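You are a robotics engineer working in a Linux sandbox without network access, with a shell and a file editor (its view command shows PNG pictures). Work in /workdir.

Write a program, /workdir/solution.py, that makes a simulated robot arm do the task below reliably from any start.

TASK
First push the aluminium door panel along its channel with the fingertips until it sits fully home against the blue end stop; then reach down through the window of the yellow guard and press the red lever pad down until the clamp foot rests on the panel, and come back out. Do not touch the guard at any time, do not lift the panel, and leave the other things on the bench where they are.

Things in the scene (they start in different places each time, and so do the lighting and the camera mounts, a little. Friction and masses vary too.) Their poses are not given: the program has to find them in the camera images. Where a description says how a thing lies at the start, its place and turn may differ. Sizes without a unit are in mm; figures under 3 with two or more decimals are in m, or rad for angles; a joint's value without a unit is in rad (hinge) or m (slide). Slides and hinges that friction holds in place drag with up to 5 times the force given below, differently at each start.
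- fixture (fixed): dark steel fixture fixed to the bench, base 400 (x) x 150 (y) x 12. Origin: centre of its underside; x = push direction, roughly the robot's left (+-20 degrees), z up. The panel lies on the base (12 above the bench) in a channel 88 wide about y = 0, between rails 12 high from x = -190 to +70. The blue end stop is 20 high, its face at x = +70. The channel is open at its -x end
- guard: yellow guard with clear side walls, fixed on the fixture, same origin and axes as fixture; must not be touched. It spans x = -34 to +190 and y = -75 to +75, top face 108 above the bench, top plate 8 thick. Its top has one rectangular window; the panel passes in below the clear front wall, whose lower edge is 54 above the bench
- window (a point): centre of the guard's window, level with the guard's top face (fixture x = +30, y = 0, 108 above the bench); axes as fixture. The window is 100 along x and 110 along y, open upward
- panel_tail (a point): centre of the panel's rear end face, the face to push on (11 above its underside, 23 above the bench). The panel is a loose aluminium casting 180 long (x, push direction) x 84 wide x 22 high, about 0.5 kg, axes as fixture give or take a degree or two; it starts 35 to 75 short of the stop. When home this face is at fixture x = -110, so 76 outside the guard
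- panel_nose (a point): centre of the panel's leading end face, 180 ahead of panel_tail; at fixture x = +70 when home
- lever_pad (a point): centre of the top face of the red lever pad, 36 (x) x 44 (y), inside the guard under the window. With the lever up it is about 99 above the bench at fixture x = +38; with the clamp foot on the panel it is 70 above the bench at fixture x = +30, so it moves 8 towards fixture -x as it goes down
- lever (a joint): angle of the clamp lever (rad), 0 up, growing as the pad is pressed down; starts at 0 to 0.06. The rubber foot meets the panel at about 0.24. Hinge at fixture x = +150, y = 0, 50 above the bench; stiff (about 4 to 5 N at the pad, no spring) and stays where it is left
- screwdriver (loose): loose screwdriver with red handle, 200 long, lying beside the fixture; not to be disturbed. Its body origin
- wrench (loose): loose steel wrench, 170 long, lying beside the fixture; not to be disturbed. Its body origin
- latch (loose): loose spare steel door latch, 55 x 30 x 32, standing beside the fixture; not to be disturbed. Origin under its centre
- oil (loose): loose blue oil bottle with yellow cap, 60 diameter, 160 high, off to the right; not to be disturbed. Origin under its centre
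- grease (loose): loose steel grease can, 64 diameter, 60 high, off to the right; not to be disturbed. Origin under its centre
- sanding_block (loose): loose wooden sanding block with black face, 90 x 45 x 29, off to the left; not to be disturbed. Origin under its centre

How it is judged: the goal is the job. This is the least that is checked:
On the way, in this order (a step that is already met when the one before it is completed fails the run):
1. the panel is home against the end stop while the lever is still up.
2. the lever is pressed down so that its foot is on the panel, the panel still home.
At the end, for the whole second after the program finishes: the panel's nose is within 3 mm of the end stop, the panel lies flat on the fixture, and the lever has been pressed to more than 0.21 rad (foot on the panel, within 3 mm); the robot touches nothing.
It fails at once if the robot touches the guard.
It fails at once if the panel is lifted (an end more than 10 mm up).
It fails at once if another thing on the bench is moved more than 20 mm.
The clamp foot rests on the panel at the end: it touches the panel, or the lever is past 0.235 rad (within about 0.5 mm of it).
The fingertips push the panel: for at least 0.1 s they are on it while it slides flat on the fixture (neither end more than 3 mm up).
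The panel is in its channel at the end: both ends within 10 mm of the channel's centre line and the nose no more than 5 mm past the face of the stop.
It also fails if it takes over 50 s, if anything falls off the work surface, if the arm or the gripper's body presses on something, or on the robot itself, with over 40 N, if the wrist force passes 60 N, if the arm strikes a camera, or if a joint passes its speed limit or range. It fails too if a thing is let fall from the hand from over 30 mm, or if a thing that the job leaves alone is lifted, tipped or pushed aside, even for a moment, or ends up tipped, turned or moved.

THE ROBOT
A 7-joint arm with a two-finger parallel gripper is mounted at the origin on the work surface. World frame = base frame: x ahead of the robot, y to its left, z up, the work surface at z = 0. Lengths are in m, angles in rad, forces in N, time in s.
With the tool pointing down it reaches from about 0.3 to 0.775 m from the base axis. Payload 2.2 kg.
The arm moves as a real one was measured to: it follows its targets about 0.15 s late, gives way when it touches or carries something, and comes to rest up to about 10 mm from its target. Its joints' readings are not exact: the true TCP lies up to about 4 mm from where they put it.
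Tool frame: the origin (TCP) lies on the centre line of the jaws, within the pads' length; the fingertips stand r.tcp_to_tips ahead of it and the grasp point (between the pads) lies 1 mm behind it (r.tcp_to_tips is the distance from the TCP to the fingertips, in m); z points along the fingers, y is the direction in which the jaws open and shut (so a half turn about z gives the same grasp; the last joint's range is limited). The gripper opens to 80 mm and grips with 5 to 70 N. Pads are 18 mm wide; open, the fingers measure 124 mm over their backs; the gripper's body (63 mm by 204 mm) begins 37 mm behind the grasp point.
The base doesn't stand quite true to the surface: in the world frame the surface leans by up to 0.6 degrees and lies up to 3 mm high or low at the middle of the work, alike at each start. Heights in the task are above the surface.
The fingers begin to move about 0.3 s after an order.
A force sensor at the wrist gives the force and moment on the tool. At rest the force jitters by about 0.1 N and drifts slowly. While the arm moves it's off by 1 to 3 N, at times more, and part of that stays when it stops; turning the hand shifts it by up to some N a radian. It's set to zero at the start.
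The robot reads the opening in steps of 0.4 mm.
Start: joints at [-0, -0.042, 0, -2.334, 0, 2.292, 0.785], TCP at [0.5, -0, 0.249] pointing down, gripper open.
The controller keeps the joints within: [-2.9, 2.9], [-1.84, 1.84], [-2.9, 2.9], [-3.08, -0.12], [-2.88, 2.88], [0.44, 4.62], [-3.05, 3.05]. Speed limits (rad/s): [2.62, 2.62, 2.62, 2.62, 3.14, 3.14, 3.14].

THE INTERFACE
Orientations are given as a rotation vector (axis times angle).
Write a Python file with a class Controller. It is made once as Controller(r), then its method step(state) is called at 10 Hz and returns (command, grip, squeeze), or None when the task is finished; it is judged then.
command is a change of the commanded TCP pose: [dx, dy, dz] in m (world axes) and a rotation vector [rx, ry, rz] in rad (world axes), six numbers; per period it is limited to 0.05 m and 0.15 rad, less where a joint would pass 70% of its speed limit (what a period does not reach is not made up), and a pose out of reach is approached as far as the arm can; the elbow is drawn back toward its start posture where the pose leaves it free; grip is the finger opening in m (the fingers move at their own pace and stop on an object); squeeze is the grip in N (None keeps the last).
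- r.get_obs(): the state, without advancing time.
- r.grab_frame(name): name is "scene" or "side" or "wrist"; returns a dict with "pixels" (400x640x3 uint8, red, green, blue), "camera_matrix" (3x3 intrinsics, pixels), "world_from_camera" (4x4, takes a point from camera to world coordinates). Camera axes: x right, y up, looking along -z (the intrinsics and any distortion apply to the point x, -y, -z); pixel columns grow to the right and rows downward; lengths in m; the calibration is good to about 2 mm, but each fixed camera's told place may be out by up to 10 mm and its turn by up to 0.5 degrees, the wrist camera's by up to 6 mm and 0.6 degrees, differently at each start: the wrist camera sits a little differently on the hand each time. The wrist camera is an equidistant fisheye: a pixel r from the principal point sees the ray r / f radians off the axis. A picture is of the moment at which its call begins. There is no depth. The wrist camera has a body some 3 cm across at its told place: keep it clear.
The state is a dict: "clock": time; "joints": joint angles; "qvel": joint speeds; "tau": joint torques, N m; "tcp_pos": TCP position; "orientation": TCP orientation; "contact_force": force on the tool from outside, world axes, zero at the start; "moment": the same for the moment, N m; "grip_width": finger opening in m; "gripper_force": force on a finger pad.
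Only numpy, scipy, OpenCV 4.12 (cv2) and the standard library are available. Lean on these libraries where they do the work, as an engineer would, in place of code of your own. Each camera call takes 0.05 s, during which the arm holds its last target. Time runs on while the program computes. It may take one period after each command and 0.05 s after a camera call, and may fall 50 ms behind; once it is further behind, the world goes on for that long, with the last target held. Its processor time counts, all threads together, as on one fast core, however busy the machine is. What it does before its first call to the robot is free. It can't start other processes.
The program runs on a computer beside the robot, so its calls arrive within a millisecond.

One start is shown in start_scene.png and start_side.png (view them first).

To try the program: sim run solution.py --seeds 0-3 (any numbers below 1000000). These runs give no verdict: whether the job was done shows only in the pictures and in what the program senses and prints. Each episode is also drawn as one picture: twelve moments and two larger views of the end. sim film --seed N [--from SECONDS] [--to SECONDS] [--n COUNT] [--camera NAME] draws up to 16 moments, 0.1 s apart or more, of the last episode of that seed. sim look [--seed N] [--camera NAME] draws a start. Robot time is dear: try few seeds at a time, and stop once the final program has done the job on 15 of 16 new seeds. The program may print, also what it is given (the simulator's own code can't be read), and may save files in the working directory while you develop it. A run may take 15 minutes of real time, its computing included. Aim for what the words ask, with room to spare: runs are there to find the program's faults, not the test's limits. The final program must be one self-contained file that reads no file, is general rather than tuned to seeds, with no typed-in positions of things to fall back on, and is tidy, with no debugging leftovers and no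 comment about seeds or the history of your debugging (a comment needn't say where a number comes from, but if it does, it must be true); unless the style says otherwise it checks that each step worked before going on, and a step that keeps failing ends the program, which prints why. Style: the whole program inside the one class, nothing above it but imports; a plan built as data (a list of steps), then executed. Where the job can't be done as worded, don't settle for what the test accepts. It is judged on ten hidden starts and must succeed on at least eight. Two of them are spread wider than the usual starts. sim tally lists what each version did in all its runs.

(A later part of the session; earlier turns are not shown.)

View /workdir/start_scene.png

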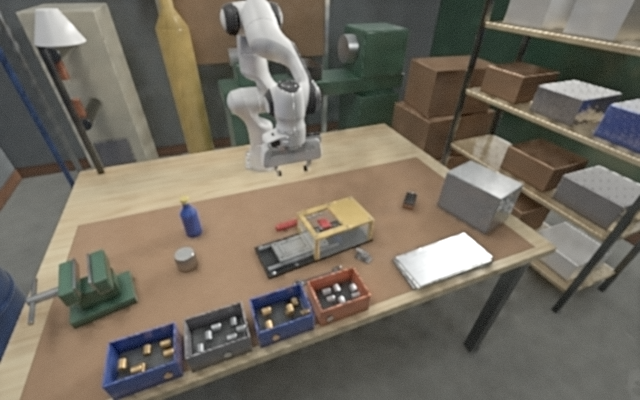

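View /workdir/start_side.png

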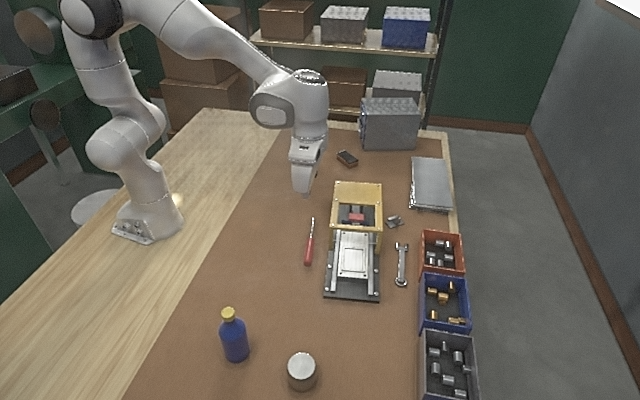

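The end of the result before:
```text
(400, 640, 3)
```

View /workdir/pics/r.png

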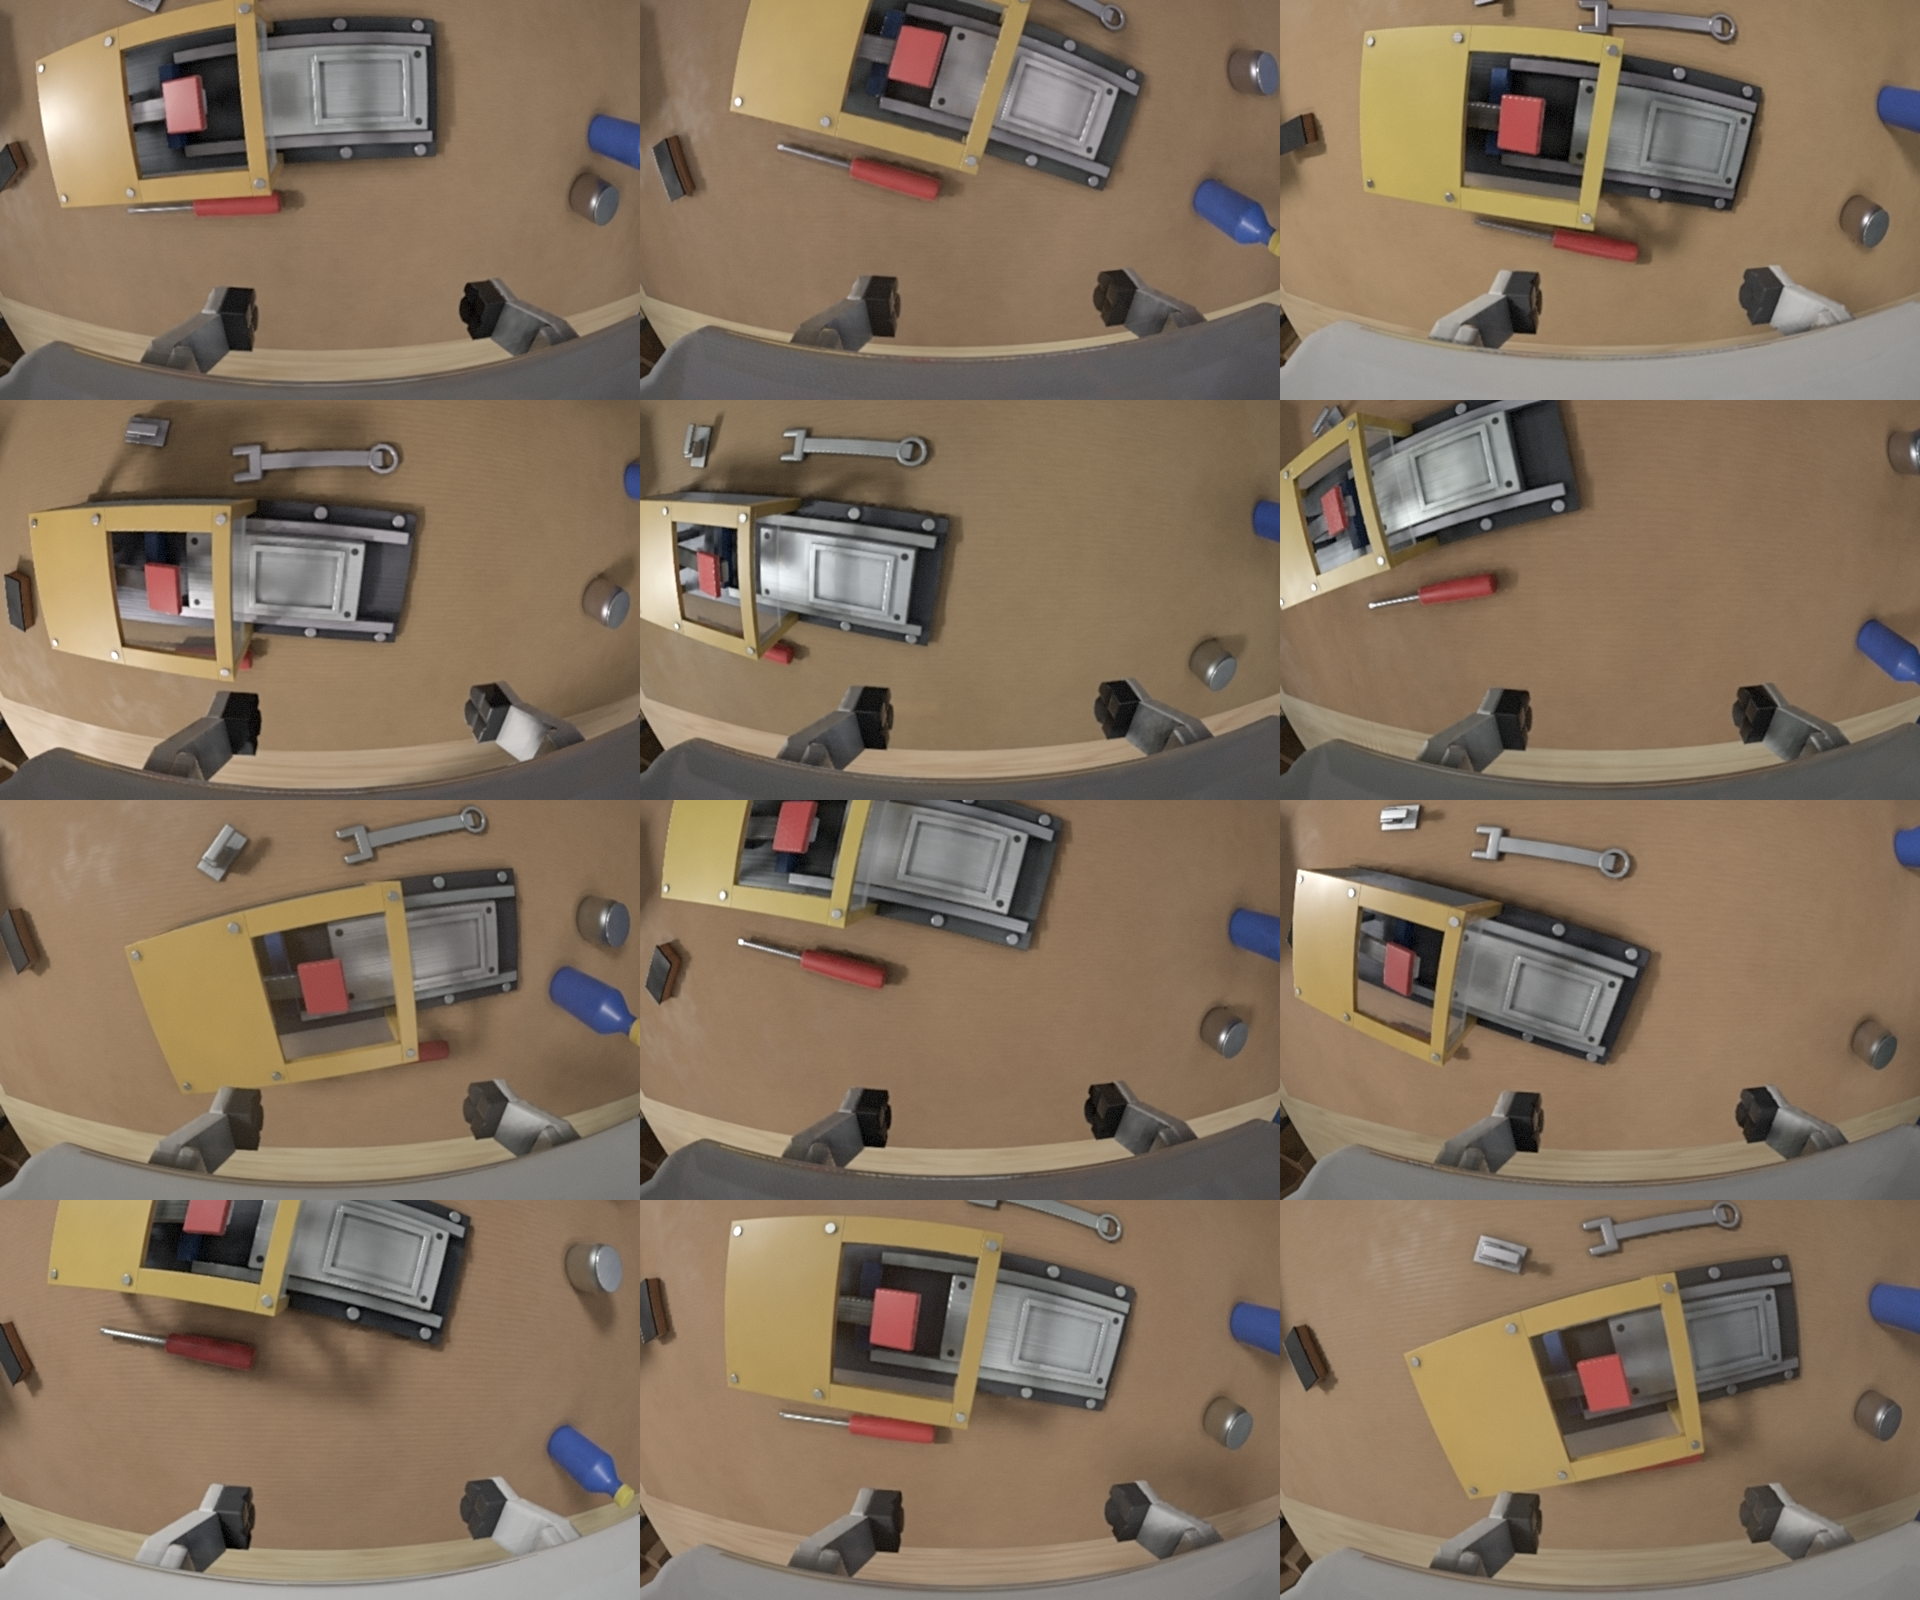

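```bash
cd /workdir; for s in $(seq 15 50); do sim look --seed $s --camera wrist >/dev/null; done
cat > proto.py <<'E'
import pickle,cv2,numpy as np,time
from scipy.spatial.transform import Rotation as R
np.set_printoptions(precision=3,suppress=True)
def proj(f,P):
    T=f['world_from_camera'];K=f['camera_matrix']
    c=(P-T[:3,3])@T[:3,:3]*[1,-1,-1]
    r=np.hypot(c[...,0],c[...,1]); s=np.arctan2(r,c[...,2])/r
    return np.stack([K[0,0]*c[...,0]*s+K[0,2],K[1,1]*c[...,1]*s+K[1,2]],-1)
def back(f,uv,z):
    T=f['world_from_camera'];K=f['camera_matrix']
    a=(np.array(uv)-K[:2,2])/K[0,0]; th=np.linalg.norm(a); a=a/th*np.sin(th)
    d=T[:3,:3]@np.array([a[0],-a[1],-np.cos(th)]); return T[:3,3]+d*(z-T[2,3])/d[2]
def outline():
    P=[];N=[]
    for (x0,x1,h),sg in (((-.034,.19,.075),1),((-.02,.08,.055),-1)):
        for x,n in((x0,-1),(x1,1)):
            for y in np.arange(-h+.008,h-.007,.005): P.append((x,y));N.append((n*sg,0))
        for n in(-1,1):
            for x in np.arange(x0+.008,x1-.007,.005): P.append((x,n*h));N.append((0,n*sg))
    return np.array(P),np.array(N,float)
def coarse(f):
    F=f['pixels'].astype('f4')@np.float32([-.25,1,-.6])
    c=.003
    X,Y=np.meshgrid(np.arange(.25,.9,c),np.arange(-.35,.55,c),indexing='ij')
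    uv=proj(f,np.stack([X,Y,0*X+.108],-1)).astype('f4')
    im=cv2.GaussianBlur(cv2.remap(F,uv,None,cv2.INTER_LINEAR,borderValue=np.nan),(0,0),1)
    g=np.nan_to_num(np.array(np.gradient(im))); g/=np.hypot(*g)+2
    P,N=outline(); best=(-1,)
    for yaw in np.radians(np.arange(50,131,2)):
        Rz=R.from_euler('z',yaw).as_matrix()[:2,:2]
        ij=np.rint(P@Rz.T/c).astype(int); lo=ij.min(0); ij-=lo
        k=np.zeros((*(ij.max(0)+1),2),'f4'); k[ij[:,0],ij[:,1]]=-N@Rz.T
        s=cv2.matchTemplate(np.dstack(g).astype('f4'),k,cv2.TM_CCORR)/len(P)
        i=np.unravel_index(s.argmax(),s.shape)
        if s[i]>best[0]: best=(s[i],.25+(i[0]-lo[0])*c,-.35+(i[1]-lo[1])*c,yaw)
    return best
if __name__=='__main__':
  f0=pickle.load(open('data/s0.pkl','rb'))[0][2][1]
  out=[]
  for i in range(3,51):
    f=dict(f0); im=cv2.imread(f'pics/look_{i}.png'); f['pixels']=im[:,:,::-1].copy()
    t=time.time(); s,x,y,yaw=coarse(f); t=time.time()-t
    Rz=R.from_euler('z',yaw).as_matrix()
    P,_=outline(); 
    for u in proj(f,np.c_[P,0*P[:,0]+.108]@Rz.T+[x,y,0]): cv2.circle(im,tuple(np.rint(u).astype(int)),2,(0,0,255),-1)
    p=f['pixels'].astype(int); m=(p[...,2]-p[...,0]>50); m[:,:480]=0
    b=None
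    if m.sum()>50:
        v,u=np.nonzero(m); k=np.argsort(np.hypot(u-330,v-85))[:15]
        w=back(f,(u[k].mean(),v[k].mean()),0); d=w[:2]-[.573,.016]; w[:2]+=d/np.linalg.norm(d)*.03
        b=(w[:2],((w-[x,y,0])@Rz)[:2])
    print(i,np.array([s,x,y,np.degrees(yaw)-90,t]),b)
    out.append(cv2.resize(im,(320,200),interpolation=cv2.INTER_AREA))
  cv2.imwrite('pics/r.png',np.vstack([np.hstack(out[k:k+6]) for k in range(0,48,6)]))
E
python3 proto.py
```

View /workdir/pics/r.png

```text
3 [0.689 0.568 0.094 4.    0.138] (array([ 0.552, -0.412]), array([-0.503,  0.051]))
4 [  0.493   0.589   0.013 -16.      0.133] (array([ 0.447, -0.359]), array([-0.397,  0.034]))
5 [ 0.83   0.541  0.04  -8.     0.134] (array([ 0.6  , -0.426]), array([-0.453, -0.124]))
6 [ 0.719  0.487  0.124 -6.     0.134] (array([ 0.647, -0.501]), array([-0.605, -0.225]))
7 [  0.62    0.502   0.238 -12.      0.144] (array([ 0.584, -0.476]), array([-0.681, -0.229]))
8 [ 0.597  0.583  0.247 12.     0.139] (array([ 0.376, -0.447]), array([-0.636,  0.346]))
9 [ 0.764  0.499 -0.023 12.     0.135] (array([ 0.467, -0.349]), array([-0.312,  0.099]))
10 [  0.434   0.625   0.118 -14.      0.134] (array([ 0.562, -0.413]), array([-0.531, -0.068]))
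11 [  0.788   0.499   0.172 -20.      0.133] (array([ 0.701, -0.467]), array([-0.531, -0.409]))
12 [  0.381   0.631   0.064 -14.      0.13 ] (array([ 0.374, -0.375]), array([-0.488,  0.143]))
13 [ 0.703  0.544  0.031 -8.     0.143] (array([ 0.573, -0.414]), array([-0.437, -0.09 ]))
14 [ 0.775  0.505 -0.023 16.     0.138] (array([ 0.601, -0.408]), array([-0.396,  0.014]))
15 [  0.789   0.496   0.025 -18.      0.133] (array([ 0.528, -0.358]), array([-0.354, -0.149]))
16 [ 0.771  0.523 -0.038 -6.     0.136] (array([ 0.702, -0.47 ]), array([-0.41 , -0.224]))
17 [ 0.767  0.535  0.058 -6.     0.14 ] (array([ 0.575, -0.483]), array([-0.534, -0.097]))
18 [  0.787   0.469   0.007 -16.      0.147] (array([ 0.502, -0.399]), array([-0.381, -0.144]))
19 [  0.727   0.556   0.151 -16.      0.146] (array([ 0.549, -0.501]), array([-0.629, -0.173]))
20 [0.76  0.448 0.136 2.    0.147] (array([ 0.42, -0.41]), array([-0.545,  0.047]))
21 [  0.79    0.499   0.13  -16.      0.152] (array([ 0.407, -0.399]), array([-0.534, -0.058]))
22 [ 0.738  0.436 -0.047  6.     0.152] (array([ 0.594, -0.44 ]), array([-0.408, -0.116]))
23 [  0.608   0.565   0.163 -16.      0.148] None
24 [0.725 0.451 0.145 0.    0.146] (array([ 0.645, -0.442]), array([-0.587, -0.194]))
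25 [ 0.756  0.526 -0.098 -4.     0.148] (array([ 0.368, -0.37 ]), array([-0.282,  0.139]))
26 [0.759 0.469 0.07  8.    0.147] (array([ 0.569, -0.367]), array([-0.446, -0.038]))
27 [ 0.633  0.562 -0.005 -6.     0.147] (array([ 0.382, -0.352]), array([-0.364,  0.143]))
28 [  0.561   0.502   0.25  -18.      0.138] (array([ 0.382, -0.399]), array([-0.654, -0.086]))
29 [ 0.743  0.481 -0.029 -8.     0.138] (array([ 0.39 , -0.346]), array([-0.327,  0.046]))
30 [0.788 0.439 0.184 4.    0.139] (array([ 0.579, -0.431]), array([-0.623, -0.097]))
31 [ 0.834  0.529 -0.02  -2.     0.14 ] (array([ 0.638, -0.458]), array([-0.434, -0.124]))
32 [ 0.737  0.499  0.046 -8.     0.137] (array([ 0.445, -0.341]), array([-0.39, -0.  ]))
33 [  0.752   0.448   0.043 -10.      0.135] None
34 [0.648 0.415 0.139 6.    0.138] (array([ 0.518, -0.464]), array([-0.61 , -0.039]))
35 [ 0.526  0.61   0.001 18.     0.136] (array([ 0.621, -0.424]), array([-0.407,  0.121]))
36 [ 0.395  0.619  0.022 -4.     0.14 ] (array([ 0.661, -0.378]), array([-0.396, -0.07 ]))
37 [ 0.775  0.505 -0.005  8.     0.137] (array([ 0.441, -0.412]), array([-0.394,  0.12 ]))
38 [0.785 0.538 0.151 6.    0.142] (array([ 0.57, -0.43]), array([-0.581,  0.029]))
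39 [ 0.752  0.541  0.145 -8.     0.142] (array([ 0.615, -0.432]), array([-0.562, -0.153]))
40 [  0.787   0.52    0.163 -18.      0.135] (array([ 0.363, -0.385]), array([-0.57, -0.02]))
41 [ 0.721  0.553  0.064 12.     0.134] None
42 [0.666 0.571 0.007 8.    0.135] (array([ 0.416, -0.436]), array([-0.417,  0.215]))
43 [ 0.713  0.568 -0.041 12.     0.135] (array([ 0.397, -0.436]), array([-0.351,  0.249]))
44 [ 0.757  0.514 -0.05  18.     0.134] (array([ 0.385, -0.4  ]), array([-0.293,  0.231]))
45 [ 0.691  0.442  0.082 12.     0.132] (array([ 0.563, -0.45 ]), array([-0.545, -0.008]))
46 [ 0.76   0.538 -0.065  6.     0.13 ] (array([ 0.56 , -0.415]), array([-0.35 ,  0.014]))
47 [  0.568   0.565   0.151 -16.      0.132] (array([ 0.382, -0.331]), array([-0.514,  0.043]))
48 [ 0.756  0.526 -0.002  8.     0.134] (array([ 0.412, -0.39 ]), array([-0.368,  0.167]))
49 [0.772 0.55  0.121 6.    0.132] (array([ 0.432, -0.356]), array([-0.462,  0.167]))
50 [ 0.588  0.583  0.235 18.     0.13 ] (array([ 0.378, -0.383]), array([-0.524,  0.386]))
```

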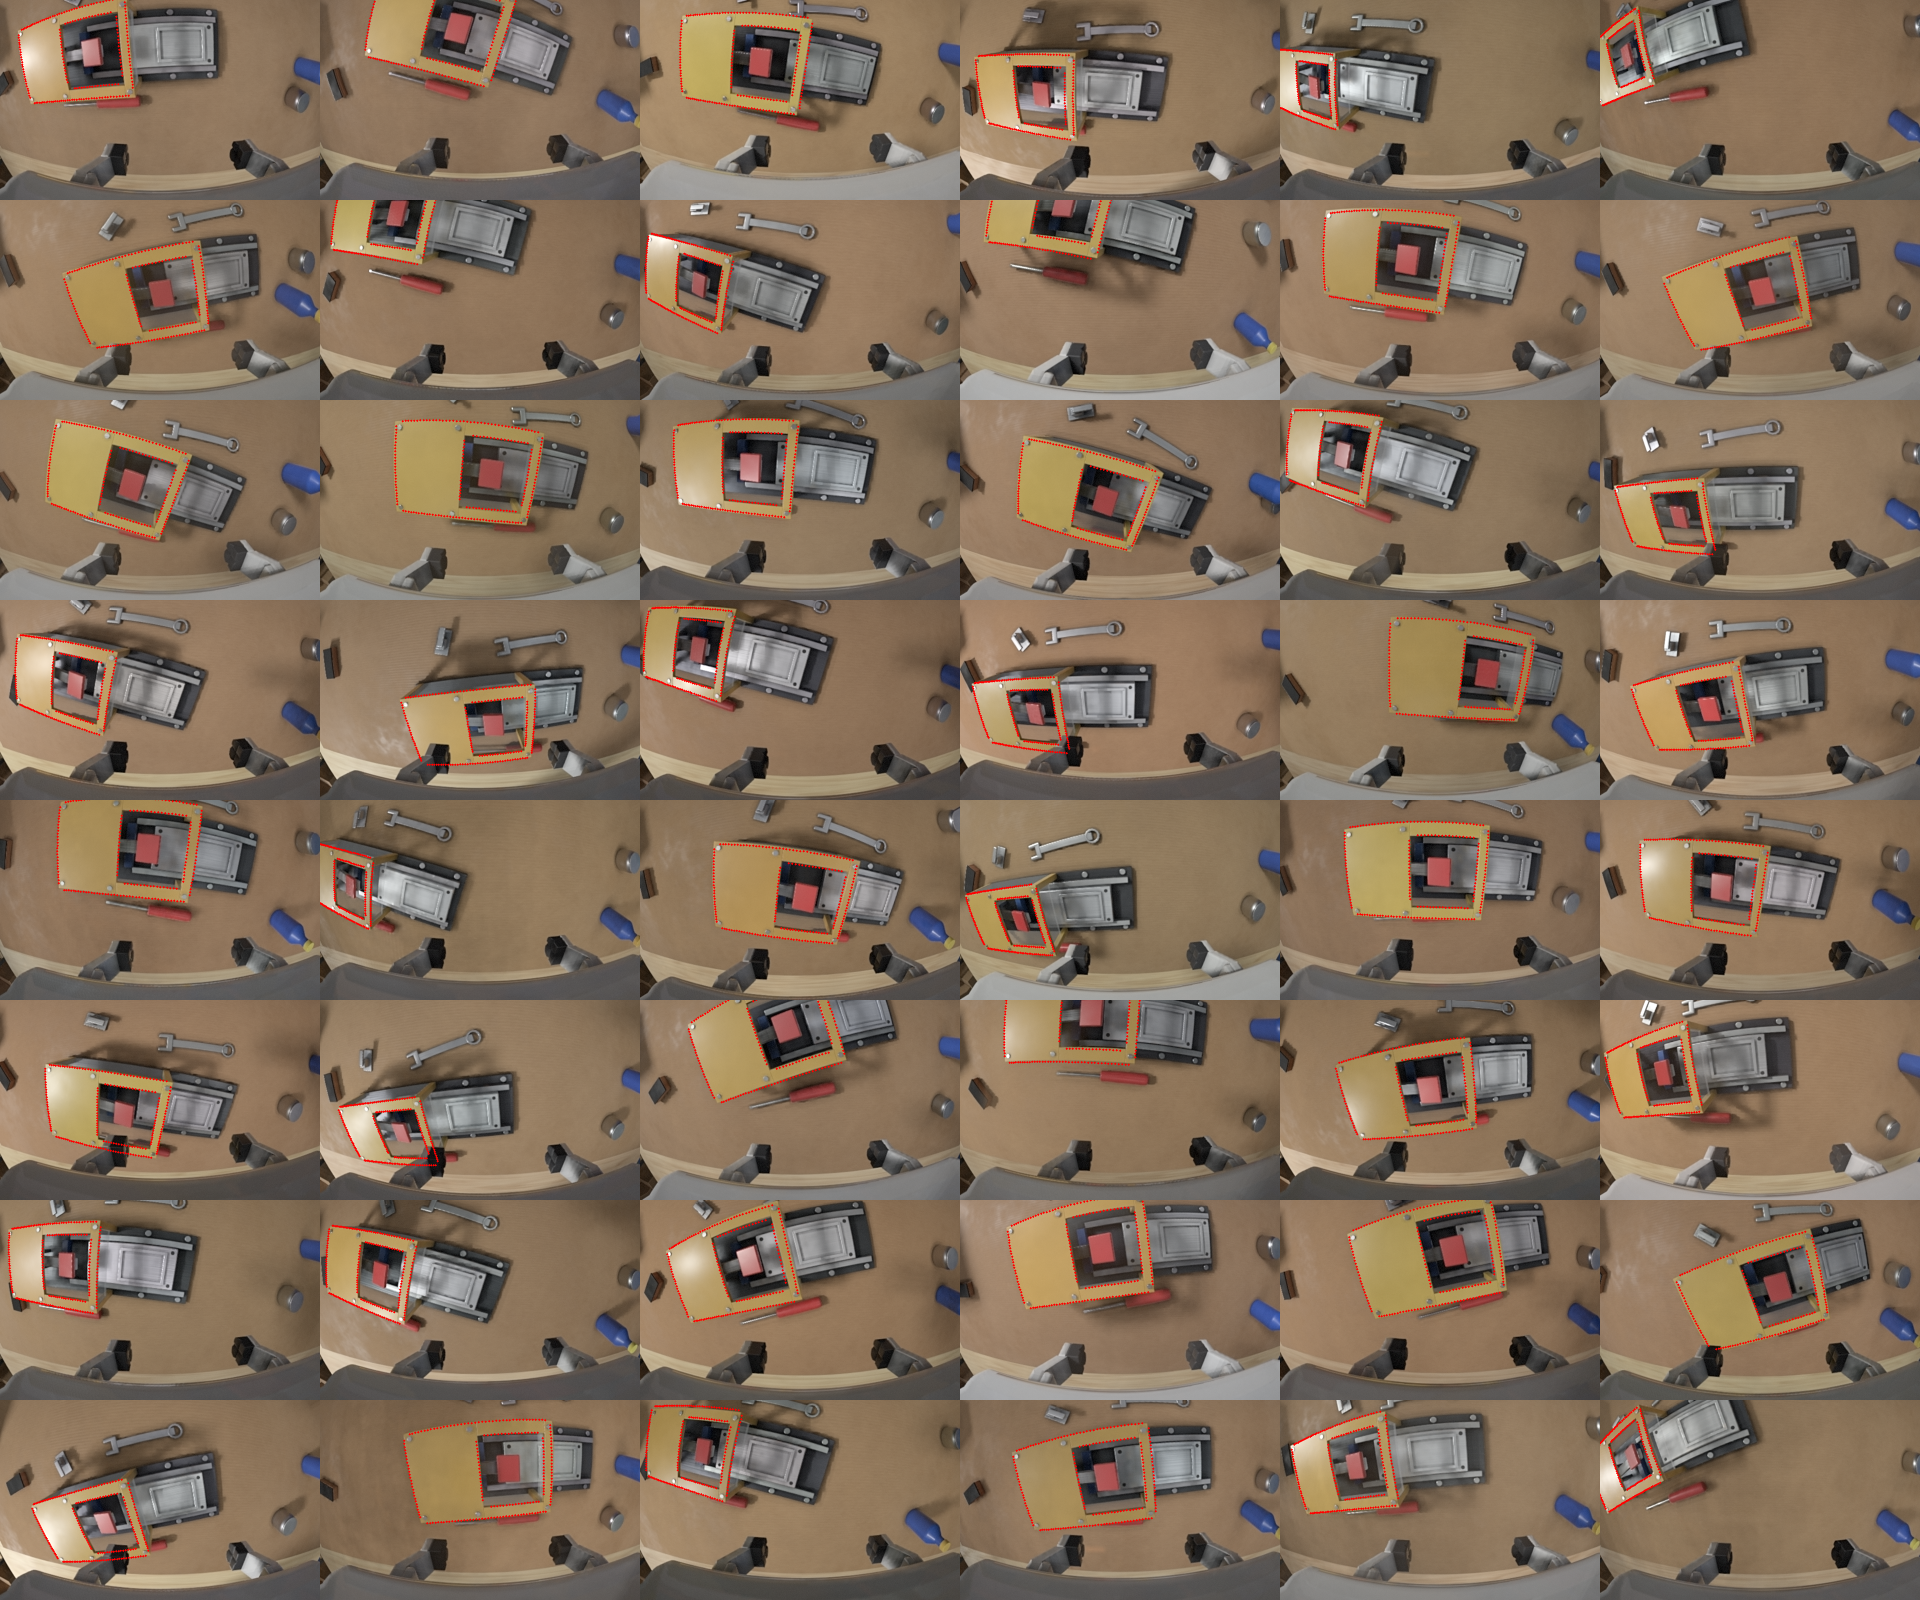

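```bash
cd /workdir; cat > v3.py <<'E'
from proto import *
rows=[]
for i in range(3):
    fr,log=pickle.load(open(f'data/s{i}.pkl','rb'))
    s,x,y,yaw=coarse(fr[3][1]); Rz=R.from_euler('z',yaw).as_matrix()
    r=[]
    for k in (3,6):
        Y,X=np.meshgrid(np.arange(.09,-.09,-.0005),np.arange(-.24,.12,.0005),indexing='ij')
        uv=proj(fr[k][1],np.stack([X,Y,0*X+.034],-1)@Rz.T+[x,y,0]).astype('f4')
        r.append(cv2.remap(fr[k][1]['pixels'],uv,None,cv2.INTER_CUBIC)[:,:,::-1])
    rows.append(np.hstack(r))
cv2.imwrite('pics/r.png',np.vstack(rows))
fr,log=pickle.load(open('data/s0.pkl','rb'))
for z in (.04,.05,.06,.07,.08): print(z,back(fr[4][1],(108,90),z),back(fr[6][1],(83,153),z))
print(back(fr[4][1],(124,205),0))
E
python3 v3.py
```

View /workdir/pics/r.png

```text
0.04 [ 0.81  -0.058  0.04 ] [ 0.804 -0.066  0.04 ]
0.05 [ 0.802 -0.058  0.05 ] [ 0.795 -0.067  0.05 ]
0.06 [ 0.795 -0.058  0.06 ] [ 0.786 -0.069  0.06 ]
0.07 [ 0.787 -0.057  0.07 ] [ 0.777 -0.07   0.07 ]
0.08 [ 0.779 -0.057  0.08 ] [ 0.768 -0.072  0.08 ]
[0.838 0.1   0.   ]
```

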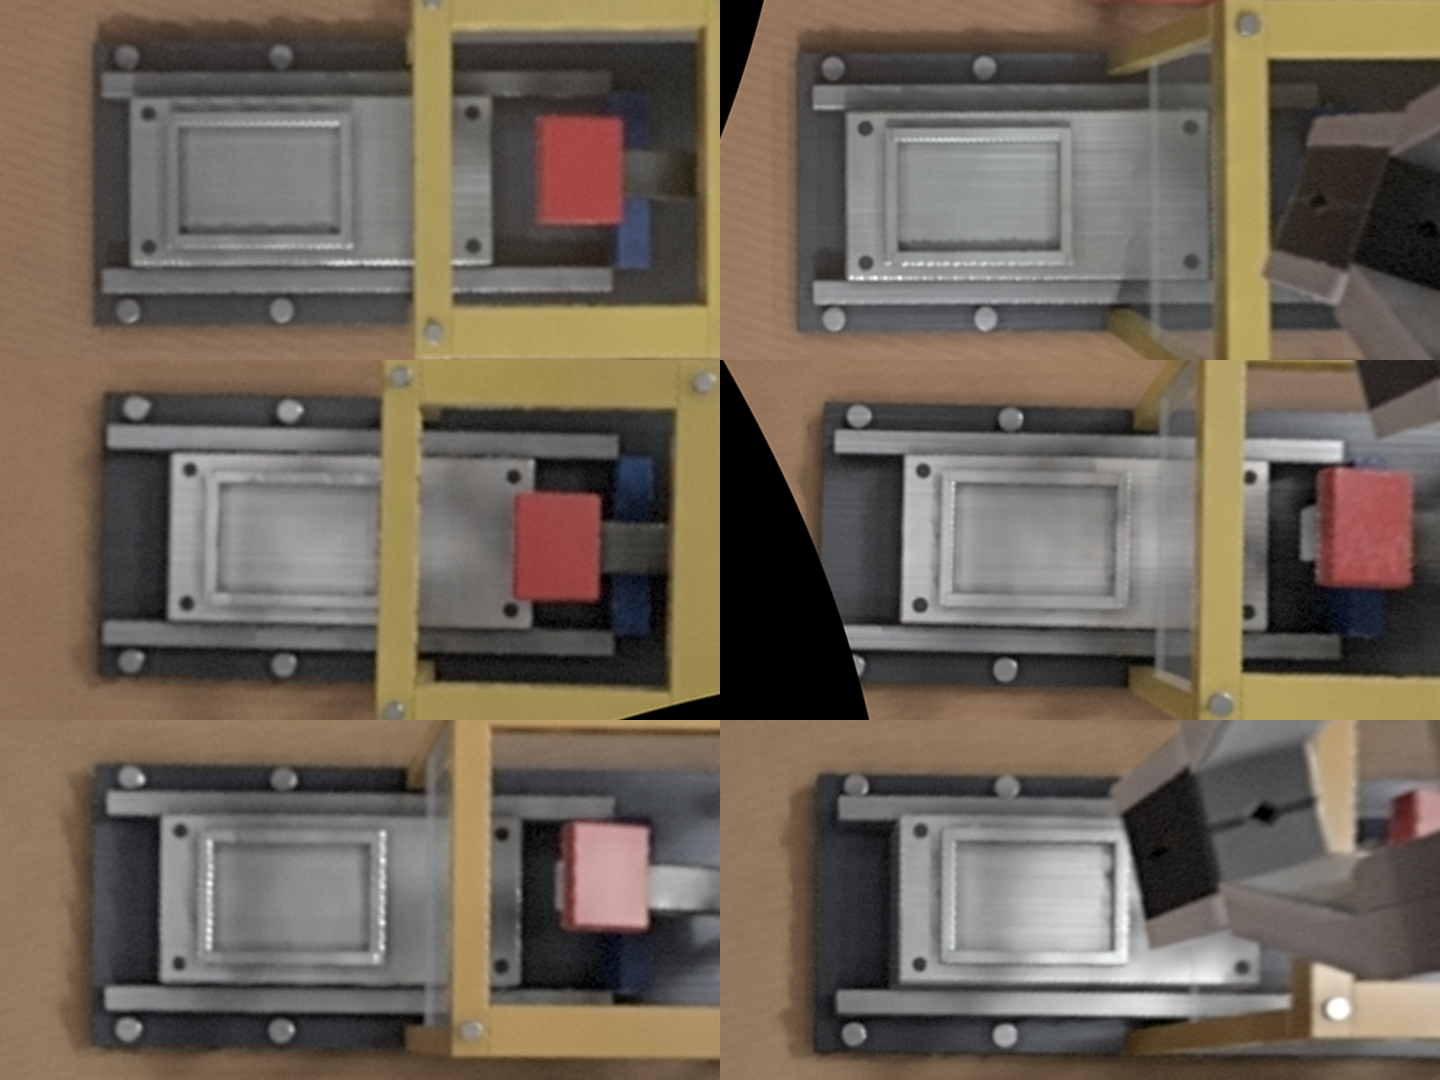

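```bash
cd /workdir; cat > solution.py <<'E'
from collections import deque

import cv2
import numpy as np
from scipy.ndimage import gaussian_filter1d, map_coordinates
from scipy.optimize import least_squares
from scipy.spatial.transform import Rotation


class Controller:
    """Pushes the door panel home, then presses the clamp lever through the guard's window.

    The wrist camera finds the fixture from the outline of the guard's top, and a touch on the
    panel fixes its height. Both strokes are made with closed fingers and end on force.
    Places are those of the fingertips in the fixture's frame, in m, unless said otherwise.
    """

    # The workpieces. Rectangles are (least x, greatest x, half width).
    GUARD_TOP = 0.108
    GUARD_OUTLINE = (-0.034, 0.190, 0.075)
    WINDOW_OUTLINE = (-0.020, 0.080, 0.055)
    PANEL_TOP = 0.034
    TAIL_HOME = -0.110
    PAD_UP = (0.038, 0.099)    # x, z
    PAD_DOWN = (0.030, 0.070)

    # The robot.
    PERIOD = 0.1
    SQUEEZE = 40.0
    SERVO_GAIN = 0.2
    FINGER_HALF_WIDTH = 0.009
    FINGER_LENGTH = 0.046      # from the fingertips to the gripper's body
    FINGER_ROW = 272           # the hand fills the wrist picture below this row
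    LAST_JOINT_MAX = 2.95
    LAST_JOINT_AHEAD = 0.785   # with the arm and the camera side of the hand straight ahead

    # The job.
    ATTEMPTS = 3
    VIEW_HEIGHT = 0.265
    CLEAR_HEIGHT = 0.135
    PUSH_HEIGHT = 0.023
    PUSH_LEAN = 0.17
    TOUCH_FORCE = 3.0
    SEAT_FORCE = 8.0           # rise over the sliding force that shows a part has met its stop
    MAX_FORCE = 42.0
    HOME_TOLERANCE = 0.003
    BODY_CLEARANCE = 0.004

    def __init__(self, r):
        self.r = r
        self.state = r.get_obs()
        self.start = self.measured_pose()
        self.references = deque([self.start] * 3, maxlen=3)
        self.edge_points, self.edge_normals = self.guard_edges()
        self.fixture = None            # world x, y, z and yaw, as the camera sees them
        self.mount_error = np.zeros(2)  # of the wrist camera, along the tool's x and y
        self.height_error = 0.0        # height as felt less height as seen
        self.views = []
        self.tail = None
        plan = [
            ("find the guard", self.find_guard),
            ("measure the fixture", self.measure_fixture),
            ("find the panel", self.find_panel),
            ("feel the panel's height", self.feel_height),
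            ("push the panel home", self.push_panel),
            ("press the lever", self.press_lever),
            ("come back out", self.come_out),
        ]
        self.commands = self.execute(plan)

    def step(self, state):
        self.state = state
        command = next(self.commands, None)
        return None if command is None else (command, 0.0, self.SQUEEZE)

    def execute(self, plan):
        """Runs the steps in turn. Each yields commands and returns (worked, what it found)."""
        for name, action in plan:
            for attempt in range(self.ATTEMPTS):
                worked, finding = yield from action(attempt)
                print(f"{self.state['clock']:4.1f} s  {name}: {'' if worked else 'FAILED, '}{finding}")
                if worked:
                    break
            else:
                print(f"Stopping: could not {name} in {self.ATTEMPTS} attempts ({finding}).")
                return

    # ---- Steps. One that fails leaves the hand clear above the guard. ----

    def find_guard(self, attempt):
        position, rotation = self.start
        ahead = (0.03, 0.12, -0.06)[attempt]
        yield from self.move((position + [ahead, 0.06, 0.09], rotation))
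        match, self.fixture = self.search_guard(self.look())
        return match > 0.35, f"outline match {match:.2f}"

    def measure_fixture(self, attempt):
        yield from self.move(self.along_pose(0.06 - 0.05 * attempt, 0.03, self.VIEW_HEIGHT))
        self.views = [self.look()]
        fixture, _, agreement = self.fit_guard(self.views)
        if agreement < 0.6:
            return False, f"only {agreement:.0%} of the guard's outline fits"
        self.fixture = fixture
        return True, f"{agreement:.0%} of the guard's outline fits"

    def find_panel(self, attempt):
        """Looks with the hand turned a quarter, which also shows how the camera is mounted."""
        yield from self.move(self.across_pose(-0.055 - 0.015 * attempt, self.VIEW_HEIGHT))
        view = self.look()
        fixture, mount_error, agreement = self.fit_guard(self.views + [view])
        if agreement < 0.6:
            return False, f"the two views agree on only {agreement:.0%} of the outline"
        self.fixture, self.mount_error = fixture, mount_error
        self.tail = self.find_tail(view, fixture, mount_error)
        if self.tail is None:
            return False, "its tail is not in sight"
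        return True, f"{1000 * (self.TAIL_HOME - self.tail):.1f} mm short of the stop"

    def feel_height(self, attempt):
        x = min(self.tail + 0.045, self.TAIL_HOME + 0.010)  # on the flat inside the panel's rib
        above = self.across_pose(x, self.PANEL_TOP + 0.016)
        yield from self.move(self.across_pose(x, self.CLEAR_HEIGHT), settle=False)
        yield from self.move(above)
        down = np.array([0.0, 0.0, -1.0])
        rest = yield from self.resting_force()
        touched = False
        while not touched and self.tip()[2] > self.PANEL_TOP - 0.014:
            yield self.advance(0.015 * down, down)
            touched = (rest - self.state["contact_force"]) @ down > self.TOUCH_FORCE
        error = self.tip()[2] - self.PANEL_TOP
        yield from self.move(above, free=down, settle=False)
        if not touched or error > 0.013:
            yield from self.move(self.across_pose(x, self.CLEAR_HEIGHT))
            return False, "no contact at the height where it was seen"
        self.height_error += error
        return True, f"{1000 * error:+.1f} mm from where it was seen"

    def push_panel(self, attempt):
        x = self.tail - self.FINGER_HALF_WIDTH - 0.014 - 0.008 * attempt
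        lean = np.clip(self.spare_turn(self.TAIL_HOME), 0.0, self.PUSH_LEAN)
        if attempt:
            yield from self.move(self.across_pose(x, self.CLEAR_HEIGHT + 0.05, lean), settle=False)
        yield from self.move(self.across_pose(x, self.PANEL_TOP + 0.012, lean))
        rest = yield from self.resting_force()
        yield from self.move(self.across_pose(x, self.PUSH_HEIGHT, lean))
        seated, force = False, 0.0
        if (self.state["contact_force"] - rest)[2] < 2 * self.TOUCH_FORCE:
            seated, force = yield from self.push_stroke(rest)
        x = self.tip()[0] - 0.012
        yield from self.move(self.across_pose(x, self.PUSH_HEIGHT, lean), free=self.push_direction(),
                             settle=False)
        yield from self.move(self.across_pose(x, self.CLEAR_HEIGHT), settle=False)

        yield from self.move(self.along_pose(-0.080, 0.03, self.VIEW_HEIGHT - 0.04))
        view = self.look()
        fixture, mount_error, _ = self.fit_guard([view])
        tail = self.find_tail(view, fixture, mount_error)
        if tail is None:
            return False, "its tail is not in sight after the push"
        self.tail = tail
        gap = self.TAIL_HOME - tail
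        return (seated and abs(gap) < self.HOME_TOLERANCE,
                f"pushed with up to {force:.0f} N, gap seen {1000 * gap:.1f} mm")

    def push_stroke(self, rest):
        """Pushes until the force rises at the stop; returns (it did, the last force)."""
        forward = self.push_direction()
        sliding = [0.0]
        while True:
            to_go = self.TAIL_HOME - self.FINGER_HALF_WIDTH - self.tip()[0]
            force = (rest - self.state["contact_force"]) @ forward
            if 0.008 < to_go < 0.025:
                sliding.append(force)
            if to_go < 0.008 and force > np.median(sliding) + self.SEAT_FORCE:
                return True, force
            if to_go < -0.012 or force > 0.7 * self.MAX_FORCE:
                return False, force
            yield self.advance((0.035 if to_go > 0.015 else 0.012) * forward, forward)

    def press_lever(self, attempt):
        x = self.PAD_UP[0] + 0.002
        yield from self.move(self.along_pose(x, 0.0, self.CLEAR_HEIGHT), settle=False)
        yield from self.move(self.along_pose(x, 0.0, self.GUARD_TOP + 0.006))
        rest = yield from self.resting_force()
        seated, force = yield from self.press_stroke(rest)
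        x, _, z = self.tip()
        if not seated:
            yield from self.come_out(attempt)
        return seated, f"{force:.0f} N with the fingertips {1000 * z:.1f} mm above the bench"

    def press_stroke(self, rest):
        """Follows the pad down until the force rises at the panel; returns (it did, the last force)."""
        down = np.array([0.0, 0.0, -1.0])
        pad_x, pad_z = np.transpose([self.PAD_DOWN, self.PAD_UP])
        lowest = self.GUARD_TOP - self.FINGER_LENGTH + self.BODY_CLEARANCE
        sliding = [0.0]
        x = self.PAD_UP[0]
        while True:
            z = self.tip()[2]
            to_go = z - self.PAD_DOWN[1]
            force = (rest - self.state["contact_force"]) @ down
            if 0.008 < to_go < 0.018:
                sliding.append(force)
            if to_go < 0.008 and force > np.median(sliding) + self.SEAT_FORCE:
                return True, force
            if z < lowest or force > self.MAX_FORCE:
                return False, force
            previous, x = x, np.interp(z, pad_z, pad_x)
            drift = (x - previous) / self.PERIOD * self.push_direction()
            yield self.advance((0.022 if to_go > 0.012 else 0.010) * down + drift, down)

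    def come_out(self, attempt):
        x = self.tip()[0]
        yield from self.move(self.along_pose(x, 0.0, self.CLEAR_HEIGHT + 0.03), speed=0.08,
                             free=np.array([0.0, 0.0, 1.0]))
        above = self.tip()[2] - self.GUARD_TOP
        return above > 0.02, f"fingertips {1000 * above:.0f} mm above the guard"

    # ---- Poses of the hand, as (world position of the TCP, rotation). ----

    @staticmethod
    def to_world(fixture, points):
        return Rotation.from_euler("z", fixture[3]).apply(points) + fixture[:3]

    @staticmethod
    def to_fixture(fixture, points):
        return Rotation.from_euler("z", -fixture[3]).apply(points - fixture[:3])

    def push_direction(self):
        return np.array([np.cos(self.fixture[3]), np.sin(self.fixture[3]), 0.0])

    def measured_pose(self):
        return np.array(self.state["tcp_pos"]), Rotation.from_rotvec(self.state["orientation"])

    def tip(self):
        position, rotation = self.measured_pose()
        tip = position + rotation.apply([0.0, 0.0, self.r.tcp_to_tips])
        return self.to_fixture(self.fixture, tip) - [0.0, 0.0, self.height_error]

    def hand_pose(self, place, turn, lean=0.0):
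        rotation = Rotation.from_euler("xzyz", [np.pi, turn, lean, self.fixture[3]]) \
            if False else (Rotation.from_euler("ZY", [self.fixture[3], lean])
                           * Rotation.from_euler("ZX", [turn, np.pi]))
        tip = self.to_world(self.fixture, np.add(place, [0.0, 0.0, self.height_error]))
        return tip - rotation.apply([0.0, 0.0, self.r.tcp_to_tips]), rotation

    def along_pose(self, x, y, z):
        """The gripper's body lies along the channel."""
        return self.hand_pose([x, y, z], -np.pi / 2)

    def across_pose(self, x, z, lean=0.0):
        """The gripper's body lies across the channel, with the camera away from the guard.

        Leaning towards the guard draws the camera in from whatever stands behind the fixture.
        """
        return self.hand_pose([x, 0.0, z], -np.pi + max(0.0, -self.spare_turn(x)), lean)

    def spare_turn(self, x):
        """The range that the last joint has left with the hand across the channel at x."""
        place = self.to_world(self.fixture, [x, 0.0, 0.0])
        joint = self.LAST_JOINT_AHEAD + np.arctan2(place[1], place[0]) + np.pi - self.fixture[3]
        return self.LAST_JOINT_MAX - joint

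    # ---- Motion. ----

    def follow(self, position, rotation, free=None):
        """The command that takes the reference to this pose and works off the arm's error.

        The error is taken against the reference of two to three periods ago, as the arm is
        late by that much. Along `free`, a direction of contact, it is left alone.
        """
        (oldest_position, oldest_rotation), (old_position, old_rotation), last = self.references
        self.references.append((position, rotation))
        at, facing = self.measured_pose()
        error = (oldest_position + old_position) / 2 - at
        if free is not None:
            error -= (error @ free) * free
        twist = ((oldest_rotation * facing.inv()).as_rotvec()
                 + (old_rotation * facing.inv()).as_rotvec()) / 2
        change = np.r_[position - last[0], (rotation * last[1].inv()).as_rotvec()]
        return change + self.SERVO_GAIN * np.r_[error, twist]

    def advance(self, velocity, free):
        position, rotation = self.references[-1]
        return self.follow(position + velocity * self.PERIOD, rotation, free)

    def move(self, pose, speed=0.16, free=None, settle=True):
        """A smooth straight move, then, with `settle`, a wait for the arm to get there."""
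        position, rotation = self.references[-1]
        shift, turn = pose[0] - position, (pose[1] * rotation.inv()).as_rotvec()
        duration = max(np.linalg.norm(shift) / speed, np.linalg.norm(turn) / 0.85, 0.5)
        count = int(np.ceil(duration / self.PERIOD))
        for share in (1 - np.cos(np.linspace(0, np.pi, count + 1)[1:])) / 2:
            yield self.follow(position + share * shift, Rotation.from_rotvec(share * turn) * rotation, free)
        for waited in range(8 if settle else 0):
            at, facing = self.measured_pose()
            if (waited >= 3 and np.linalg.norm(at - pose[0]) < 0.0015
                    and (facing * pose[1].inv()).magnitude() < 0.008):
                break
            yield self.follow(*pose, free)

    def resting_force(self):
        readings = []
        for _ in range(2):
            yield self.follow(*self.references[-1])
            readings.append(self.state["contact_force"])
        return np.mean(readings, axis=0)

    # ---- Vision. ----

    def look(self):
        frame = self.r.grab_frame("wrist")
        pixels = frame["pixels"].astype(np.float32)
        return {
            "grey": pixels.mean(axis=2),
            "yellow": pixels @ np.float32([-0.25, 1.0, -0.6]),  # stays high on the guard in glare
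            "focal": np.diag(frame["camera_matrix"])[:2],
            "centre": frame["camera_matrix"][:2, 2],
            "axes": frame["world_from_camera"][:3, :3] * [1, -1, -1],
            "place": frame["world_from_camera"][:3, 3],
            "tool_axes": self.measured_pose()[1].as_matrix()[:, :2],
        }

    def sample(self, view, channel, points, mount_error):
        """The fisheye picture's values at these world points; NaN where they can't be seen."""
        ray = (points - view["place"] - view["tool_axes"] @ mount_error) @ view["axes"]
        radius = np.maximum(np.hypot(ray[:, 0], ray[:, 1]), 1e-9)
        scale = np.arctan2(radius, ray[:, 2]) / radius
        column, row = (ray[:, :2] * scale[:, None] * view["focal"] + view["centre"]).T
        return map_coordinates(view[channel][:self.FINGER_ROW], [row, column], order=1, cval=np.nan)

    def guard_edges(self):
        """Points round the guard's top face, and the normals that point off the yellow."""
        points, normals = [], []
        for (x0, x1, half), sense in ((self.GUARD_OUTLINE, 1), (self.WINDOW_OUTLINE, -1)):
            for side, end in ((-1, x0), (1, x1)):
                for y in np.arange(-half + 0.008, half - 0.007, 0.005):
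                    points.append((end, y, self.GUARD_TOP))
                    normals.append((side * sense, 0.0, 0.0))
                for x in np.arange(x0 + 0.008, x1 - 0.007, 0.005):
                    points.append((x, side * half, self.GUARD_TOP))
                    normals.append((0.0, side * sense, 0.0))
        return np.array(points), np.array(normals)

    def search_guard(self, view):
        """Slides the guard's outline over a plan view of the bench; returns (match, fixture)."""
        cell = 0.003
        corner = view["place"][:2] - [0.40, 0.48]
        x, y = corner[:, None, None] + cell * np.mgrid[:240, :320]
        points = np.c_[x.ravel(), y.ravel(), np.full(x.size, self.GUARD_TOP)]
        plan = self.sample(view, "yellow", points, self.mount_error).reshape(x.shape)
        slope = np.nan_to_num(np.dstack(np.gradient(cv2.GaussianBlur(plan, (0, 0), 1))))
        slope = (slope / (np.linalg.norm(slope, axis=2, keepdims=True) + 2)).astype(np.float32)
        found = []
        for yaw in np.radians(np.arange(50, 131, 2)):
            turn = Rotation.from_euler("z", yaw)
            cells = np.rint(turn.apply(self.edge_points)[:, :2] / cell).astype(int)
            low = cells.min(axis=0)
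            template = np.zeros((*(cells.max(axis=0) - low + 1), 2), np.float32)
            template[tuple((cells - low).T)] = -turn.apply(self.edge_normals)[:, :2]
            _, match, _, at = cv2.minMaxLoc(cv2.matchTemplate(slope, template, cv2.TM_CCORR))
            found.append((match / len(cells), np.r_[corner + (at[::-1] - low) * cell, 0.0, yaw]))
        return max(found, key=lambda item: item[0])

    def trace_edges(self, view, fixture, mount_error, reach):
        """Looks for the guard's edges near the model's; returns (their indices, rays to them)."""
        offsets = np.arange(-reach, reach, 0.0005)
        grid = self.edge_points[:, None] + offsets[:, None] * self.edge_normals[:, None]
        points = self.to_world(fixture, grid.reshape(-1, 3))
        values = self.sample(view, "yellow", points, mount_error).reshape(grid.shape[:2])
        seen = np.flatnonzero(np.isfinite(values).all(axis=1))
        steepest = gaussian_filter1d(values[seen], 1.5, order=1, mode="nearest").argmin(axis=1)
        edges = points.reshape(grid.shape)[seen, steepest]
        return seen, edges - view["place"] - view["tool_axes"] @ mount_error

    def fit_guard(self, views):
        """Fits the outline to the views; returns (fixture, mount error, least share that fits)."""
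        def misfits(guess, traces):
            for view, (index, rays) in zip(views, traces):
                eye = view["place"] + view["tool_axes"] @ guess[4:]
                hits = eye + rays * (guess[2] + self.GUARD_TOP - eye[2]) / rays[:, 2:]
                off = self.to_fixture(guess, hits) - self.edge_points[index]
                yield (off * self.edge_normals[index]).sum(axis=1)

        def residuals(guess, traces):
            return np.concatenate([*misfits(guess, traces), 0.3 * (guess[4:] - self.mount_error)])

        guess = np.r_[self.fixture, self.mount_error]
        for reach in (0.014, 0.006, 0.004):
            traces = [self.trace_edges(view, guess[:4], guess[4:], reach) for view in views]
            if min(len(index) for index, _ in traces) < 30:
                return self.fixture, self.mount_error, 0.0
            guess = least_squares(residuals, guess, args=(traces,), loss="soft_l1", f_scale=0.0007,
                                  max_nfev=25).x
        return guess[:4], guess[4:], min(np.mean(np.abs(m) < 0.002) for m in misfits(guess, traces))

    def find_tail(self, view, fixture, mount_error):
        """The x at which the dark channel gives way to the bright panel, or None."""
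        x, y = np.meshgrid(np.arange(-0.205, -0.090, 0.0005), np.linspace(-0.024, 0.024, 25))
        points = self.to_world(fixture, np.c_[x.ravel(), y.ravel(), np.full(x.size, self.PANEL_TOP)])
        grey = np.median(self.sample(view, "grey", points, mount_error).reshape(x.shape), axis=0)
        seen = np.isfinite(grey)
        if seen.mean() < 0.5:
            return None
        x, grey = x[0, seen], grey[seen]
        rise = gaussian_filter1d(np.log(grey + 10), 8, order=1, mode="nearest")
        if rise.max() < 0.015:
            return None
        near = np.abs(x - x[rise.argmax()]) < 0.004
        return x[near][gaussian_filter1d(grey, 1.5, order=1, mode="nearest")[near].argmax()]
E
python3 - <<'E'
import re
s=open('solution.py').read()
a=s.index('        rotation = Rotation.from_euler("xzyz"'); b=s.index('        tip = self.to_world(self.fixture, np.add')
s=s[:a]+'        rotation = Rotation.from_euler("ZY", [self.fixture[3], lean]) * Rotation.from_euler("ZX", [turn, np.pi])\n'+s[b:]
open('solution.py','w').write(s)
E
cat > devtail.py <<'E'

import pickle, os
Base=Controller
class Controller(Base):
    def __init__(s,r):
        s.log=[]; s.seen=[]; super().__init__(r)
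    def look(s):
        v=super().look(); s.seen.append((s.state['clock'],v)); return v
    def step(s,st):
        out=super().step(st)
        s.log.append((st,s.references[-1][0],s.references[-1][1].as_rotvec(),None if s.fixture is None else s.tip(),None if out is None else out[0]))
        if out is None:
            name='data/r_%d_%d.pkl'%(round(s.fixture[0]*1000),round(s.fixture[1]*1000))
            print(name,s.fixture,s.mount_error,'q7max',max(l[0]['joints'][6] for l in s.log))
            pickle.dump((s.log,s.seen,s.fixture,s.mount_error,s.height_error),open(name,'wb'))
        return out
E
cat > off.py <<'E'
import pickle,numpy as np,time
from solution import Controller
np.set_printoptions(precision=4,suppress=True)
class Rb:
    tcp_to_tips=.008
    def get_obs(s): return s.o
    def grab_frame(s,n): return s.f
for i in range(3):
    fr,log=pickle.load(open(f'data/s{i}.pkl','rb')); r=Rb(); r.o=fr[0][2]; c=Controller(r); V={}
    for k in (2,3,4,6): r.f=fr[k][1]; c.state=fr[k][2]; V[k]=c.look()
    t=time.process_time(); m,c.fixture=c.search_guard(V[3]); print(m,c.fixture,time.process_time()-t)
    for ks in ([2],[3],[4],[3,4]):
        t=time.process_time(); f,me,a=c.fit_guard([V[k] for k in ks]); print(ks,f,me,round(a,2),[c.find_tail(V[k],f,me) for k in ks],round(time.process_time()-t,2))
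E
python3 off.py
```

```text
0.8328576950799851 [0.5385 0.0519 0.     1.885 ] 0.14544816900000002
[2] [0.5389 0.0501 0.0032 1.8898] [-0.  0.] 0.99 [np.float64(-0.17199999999999996)] 0.01
[3] [0.5386 0.0503 0.0033 1.8897] [-0.  0.] 1.0 [np.float64(-0.17199999999999996)] 0.01
[4] [0.546  0.0506 0.0029 1.8909] [-0.  0.] 1.0 [np.float64(-0.17249999999999996)] 0.01
[3, 4] [0.5424 0.0467 0.0033 1.8898] [0.0038 0.0036] 0.99 [np.float64(-0.17199999999999996), np.float64(-0.17249999999999996)] 0.01
0.621405755905878 [0.5745 0.0009 0.     1.2217] 0.13844813
[2] [ 0.5777 -0.0012  0.0047  1.2374] [-0.  0.] 0.99 [np.float64(-0.15149999999999994)] 0.01
[3] [ 0.5772 -0.0007  0.0044  1.2362] [0. 0.] 0.99 [np.float64(-0.15149999999999994)] 0.01
[4] [0.58   0.0046 0.0047 1.2351] [-0. -0.] 1.0 [None] 0.01
[3, 4] [0.5813 0.0004 0.0046 1.2356] [ 0.0041 -0.0011] 0.99 [np.float64(-0.15149999999999994), None] 0.01
0.7577523367745536 [0.5445 0.1329 0.     1.2915] 0.13518835000000018
[2] [ 0.5443  0.1326 -0.0005  1.2842] [-0. -0.] 1.0 [np.float64(-0.16249999999999995)] 0.01
[3] [ 0.5442  0.1324 -0.0005  1.2836] [ 0. -0.] 1.0 [np.float64(-0.16249999999999995)] 0.01
[4] [0.5445 0.1329 0.     1.2915] [0. 0.] 0.0 [np.float64(-0.15399999999999994)] 0.01
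[3, 4] [ 0.5503  0.1351 -0.0004  1.2837] [ 0.0062 -0.0027] 1.0 [np.float64(-0.16249999999999995), np.float64(-0.16299999999999995)] 0.01
```

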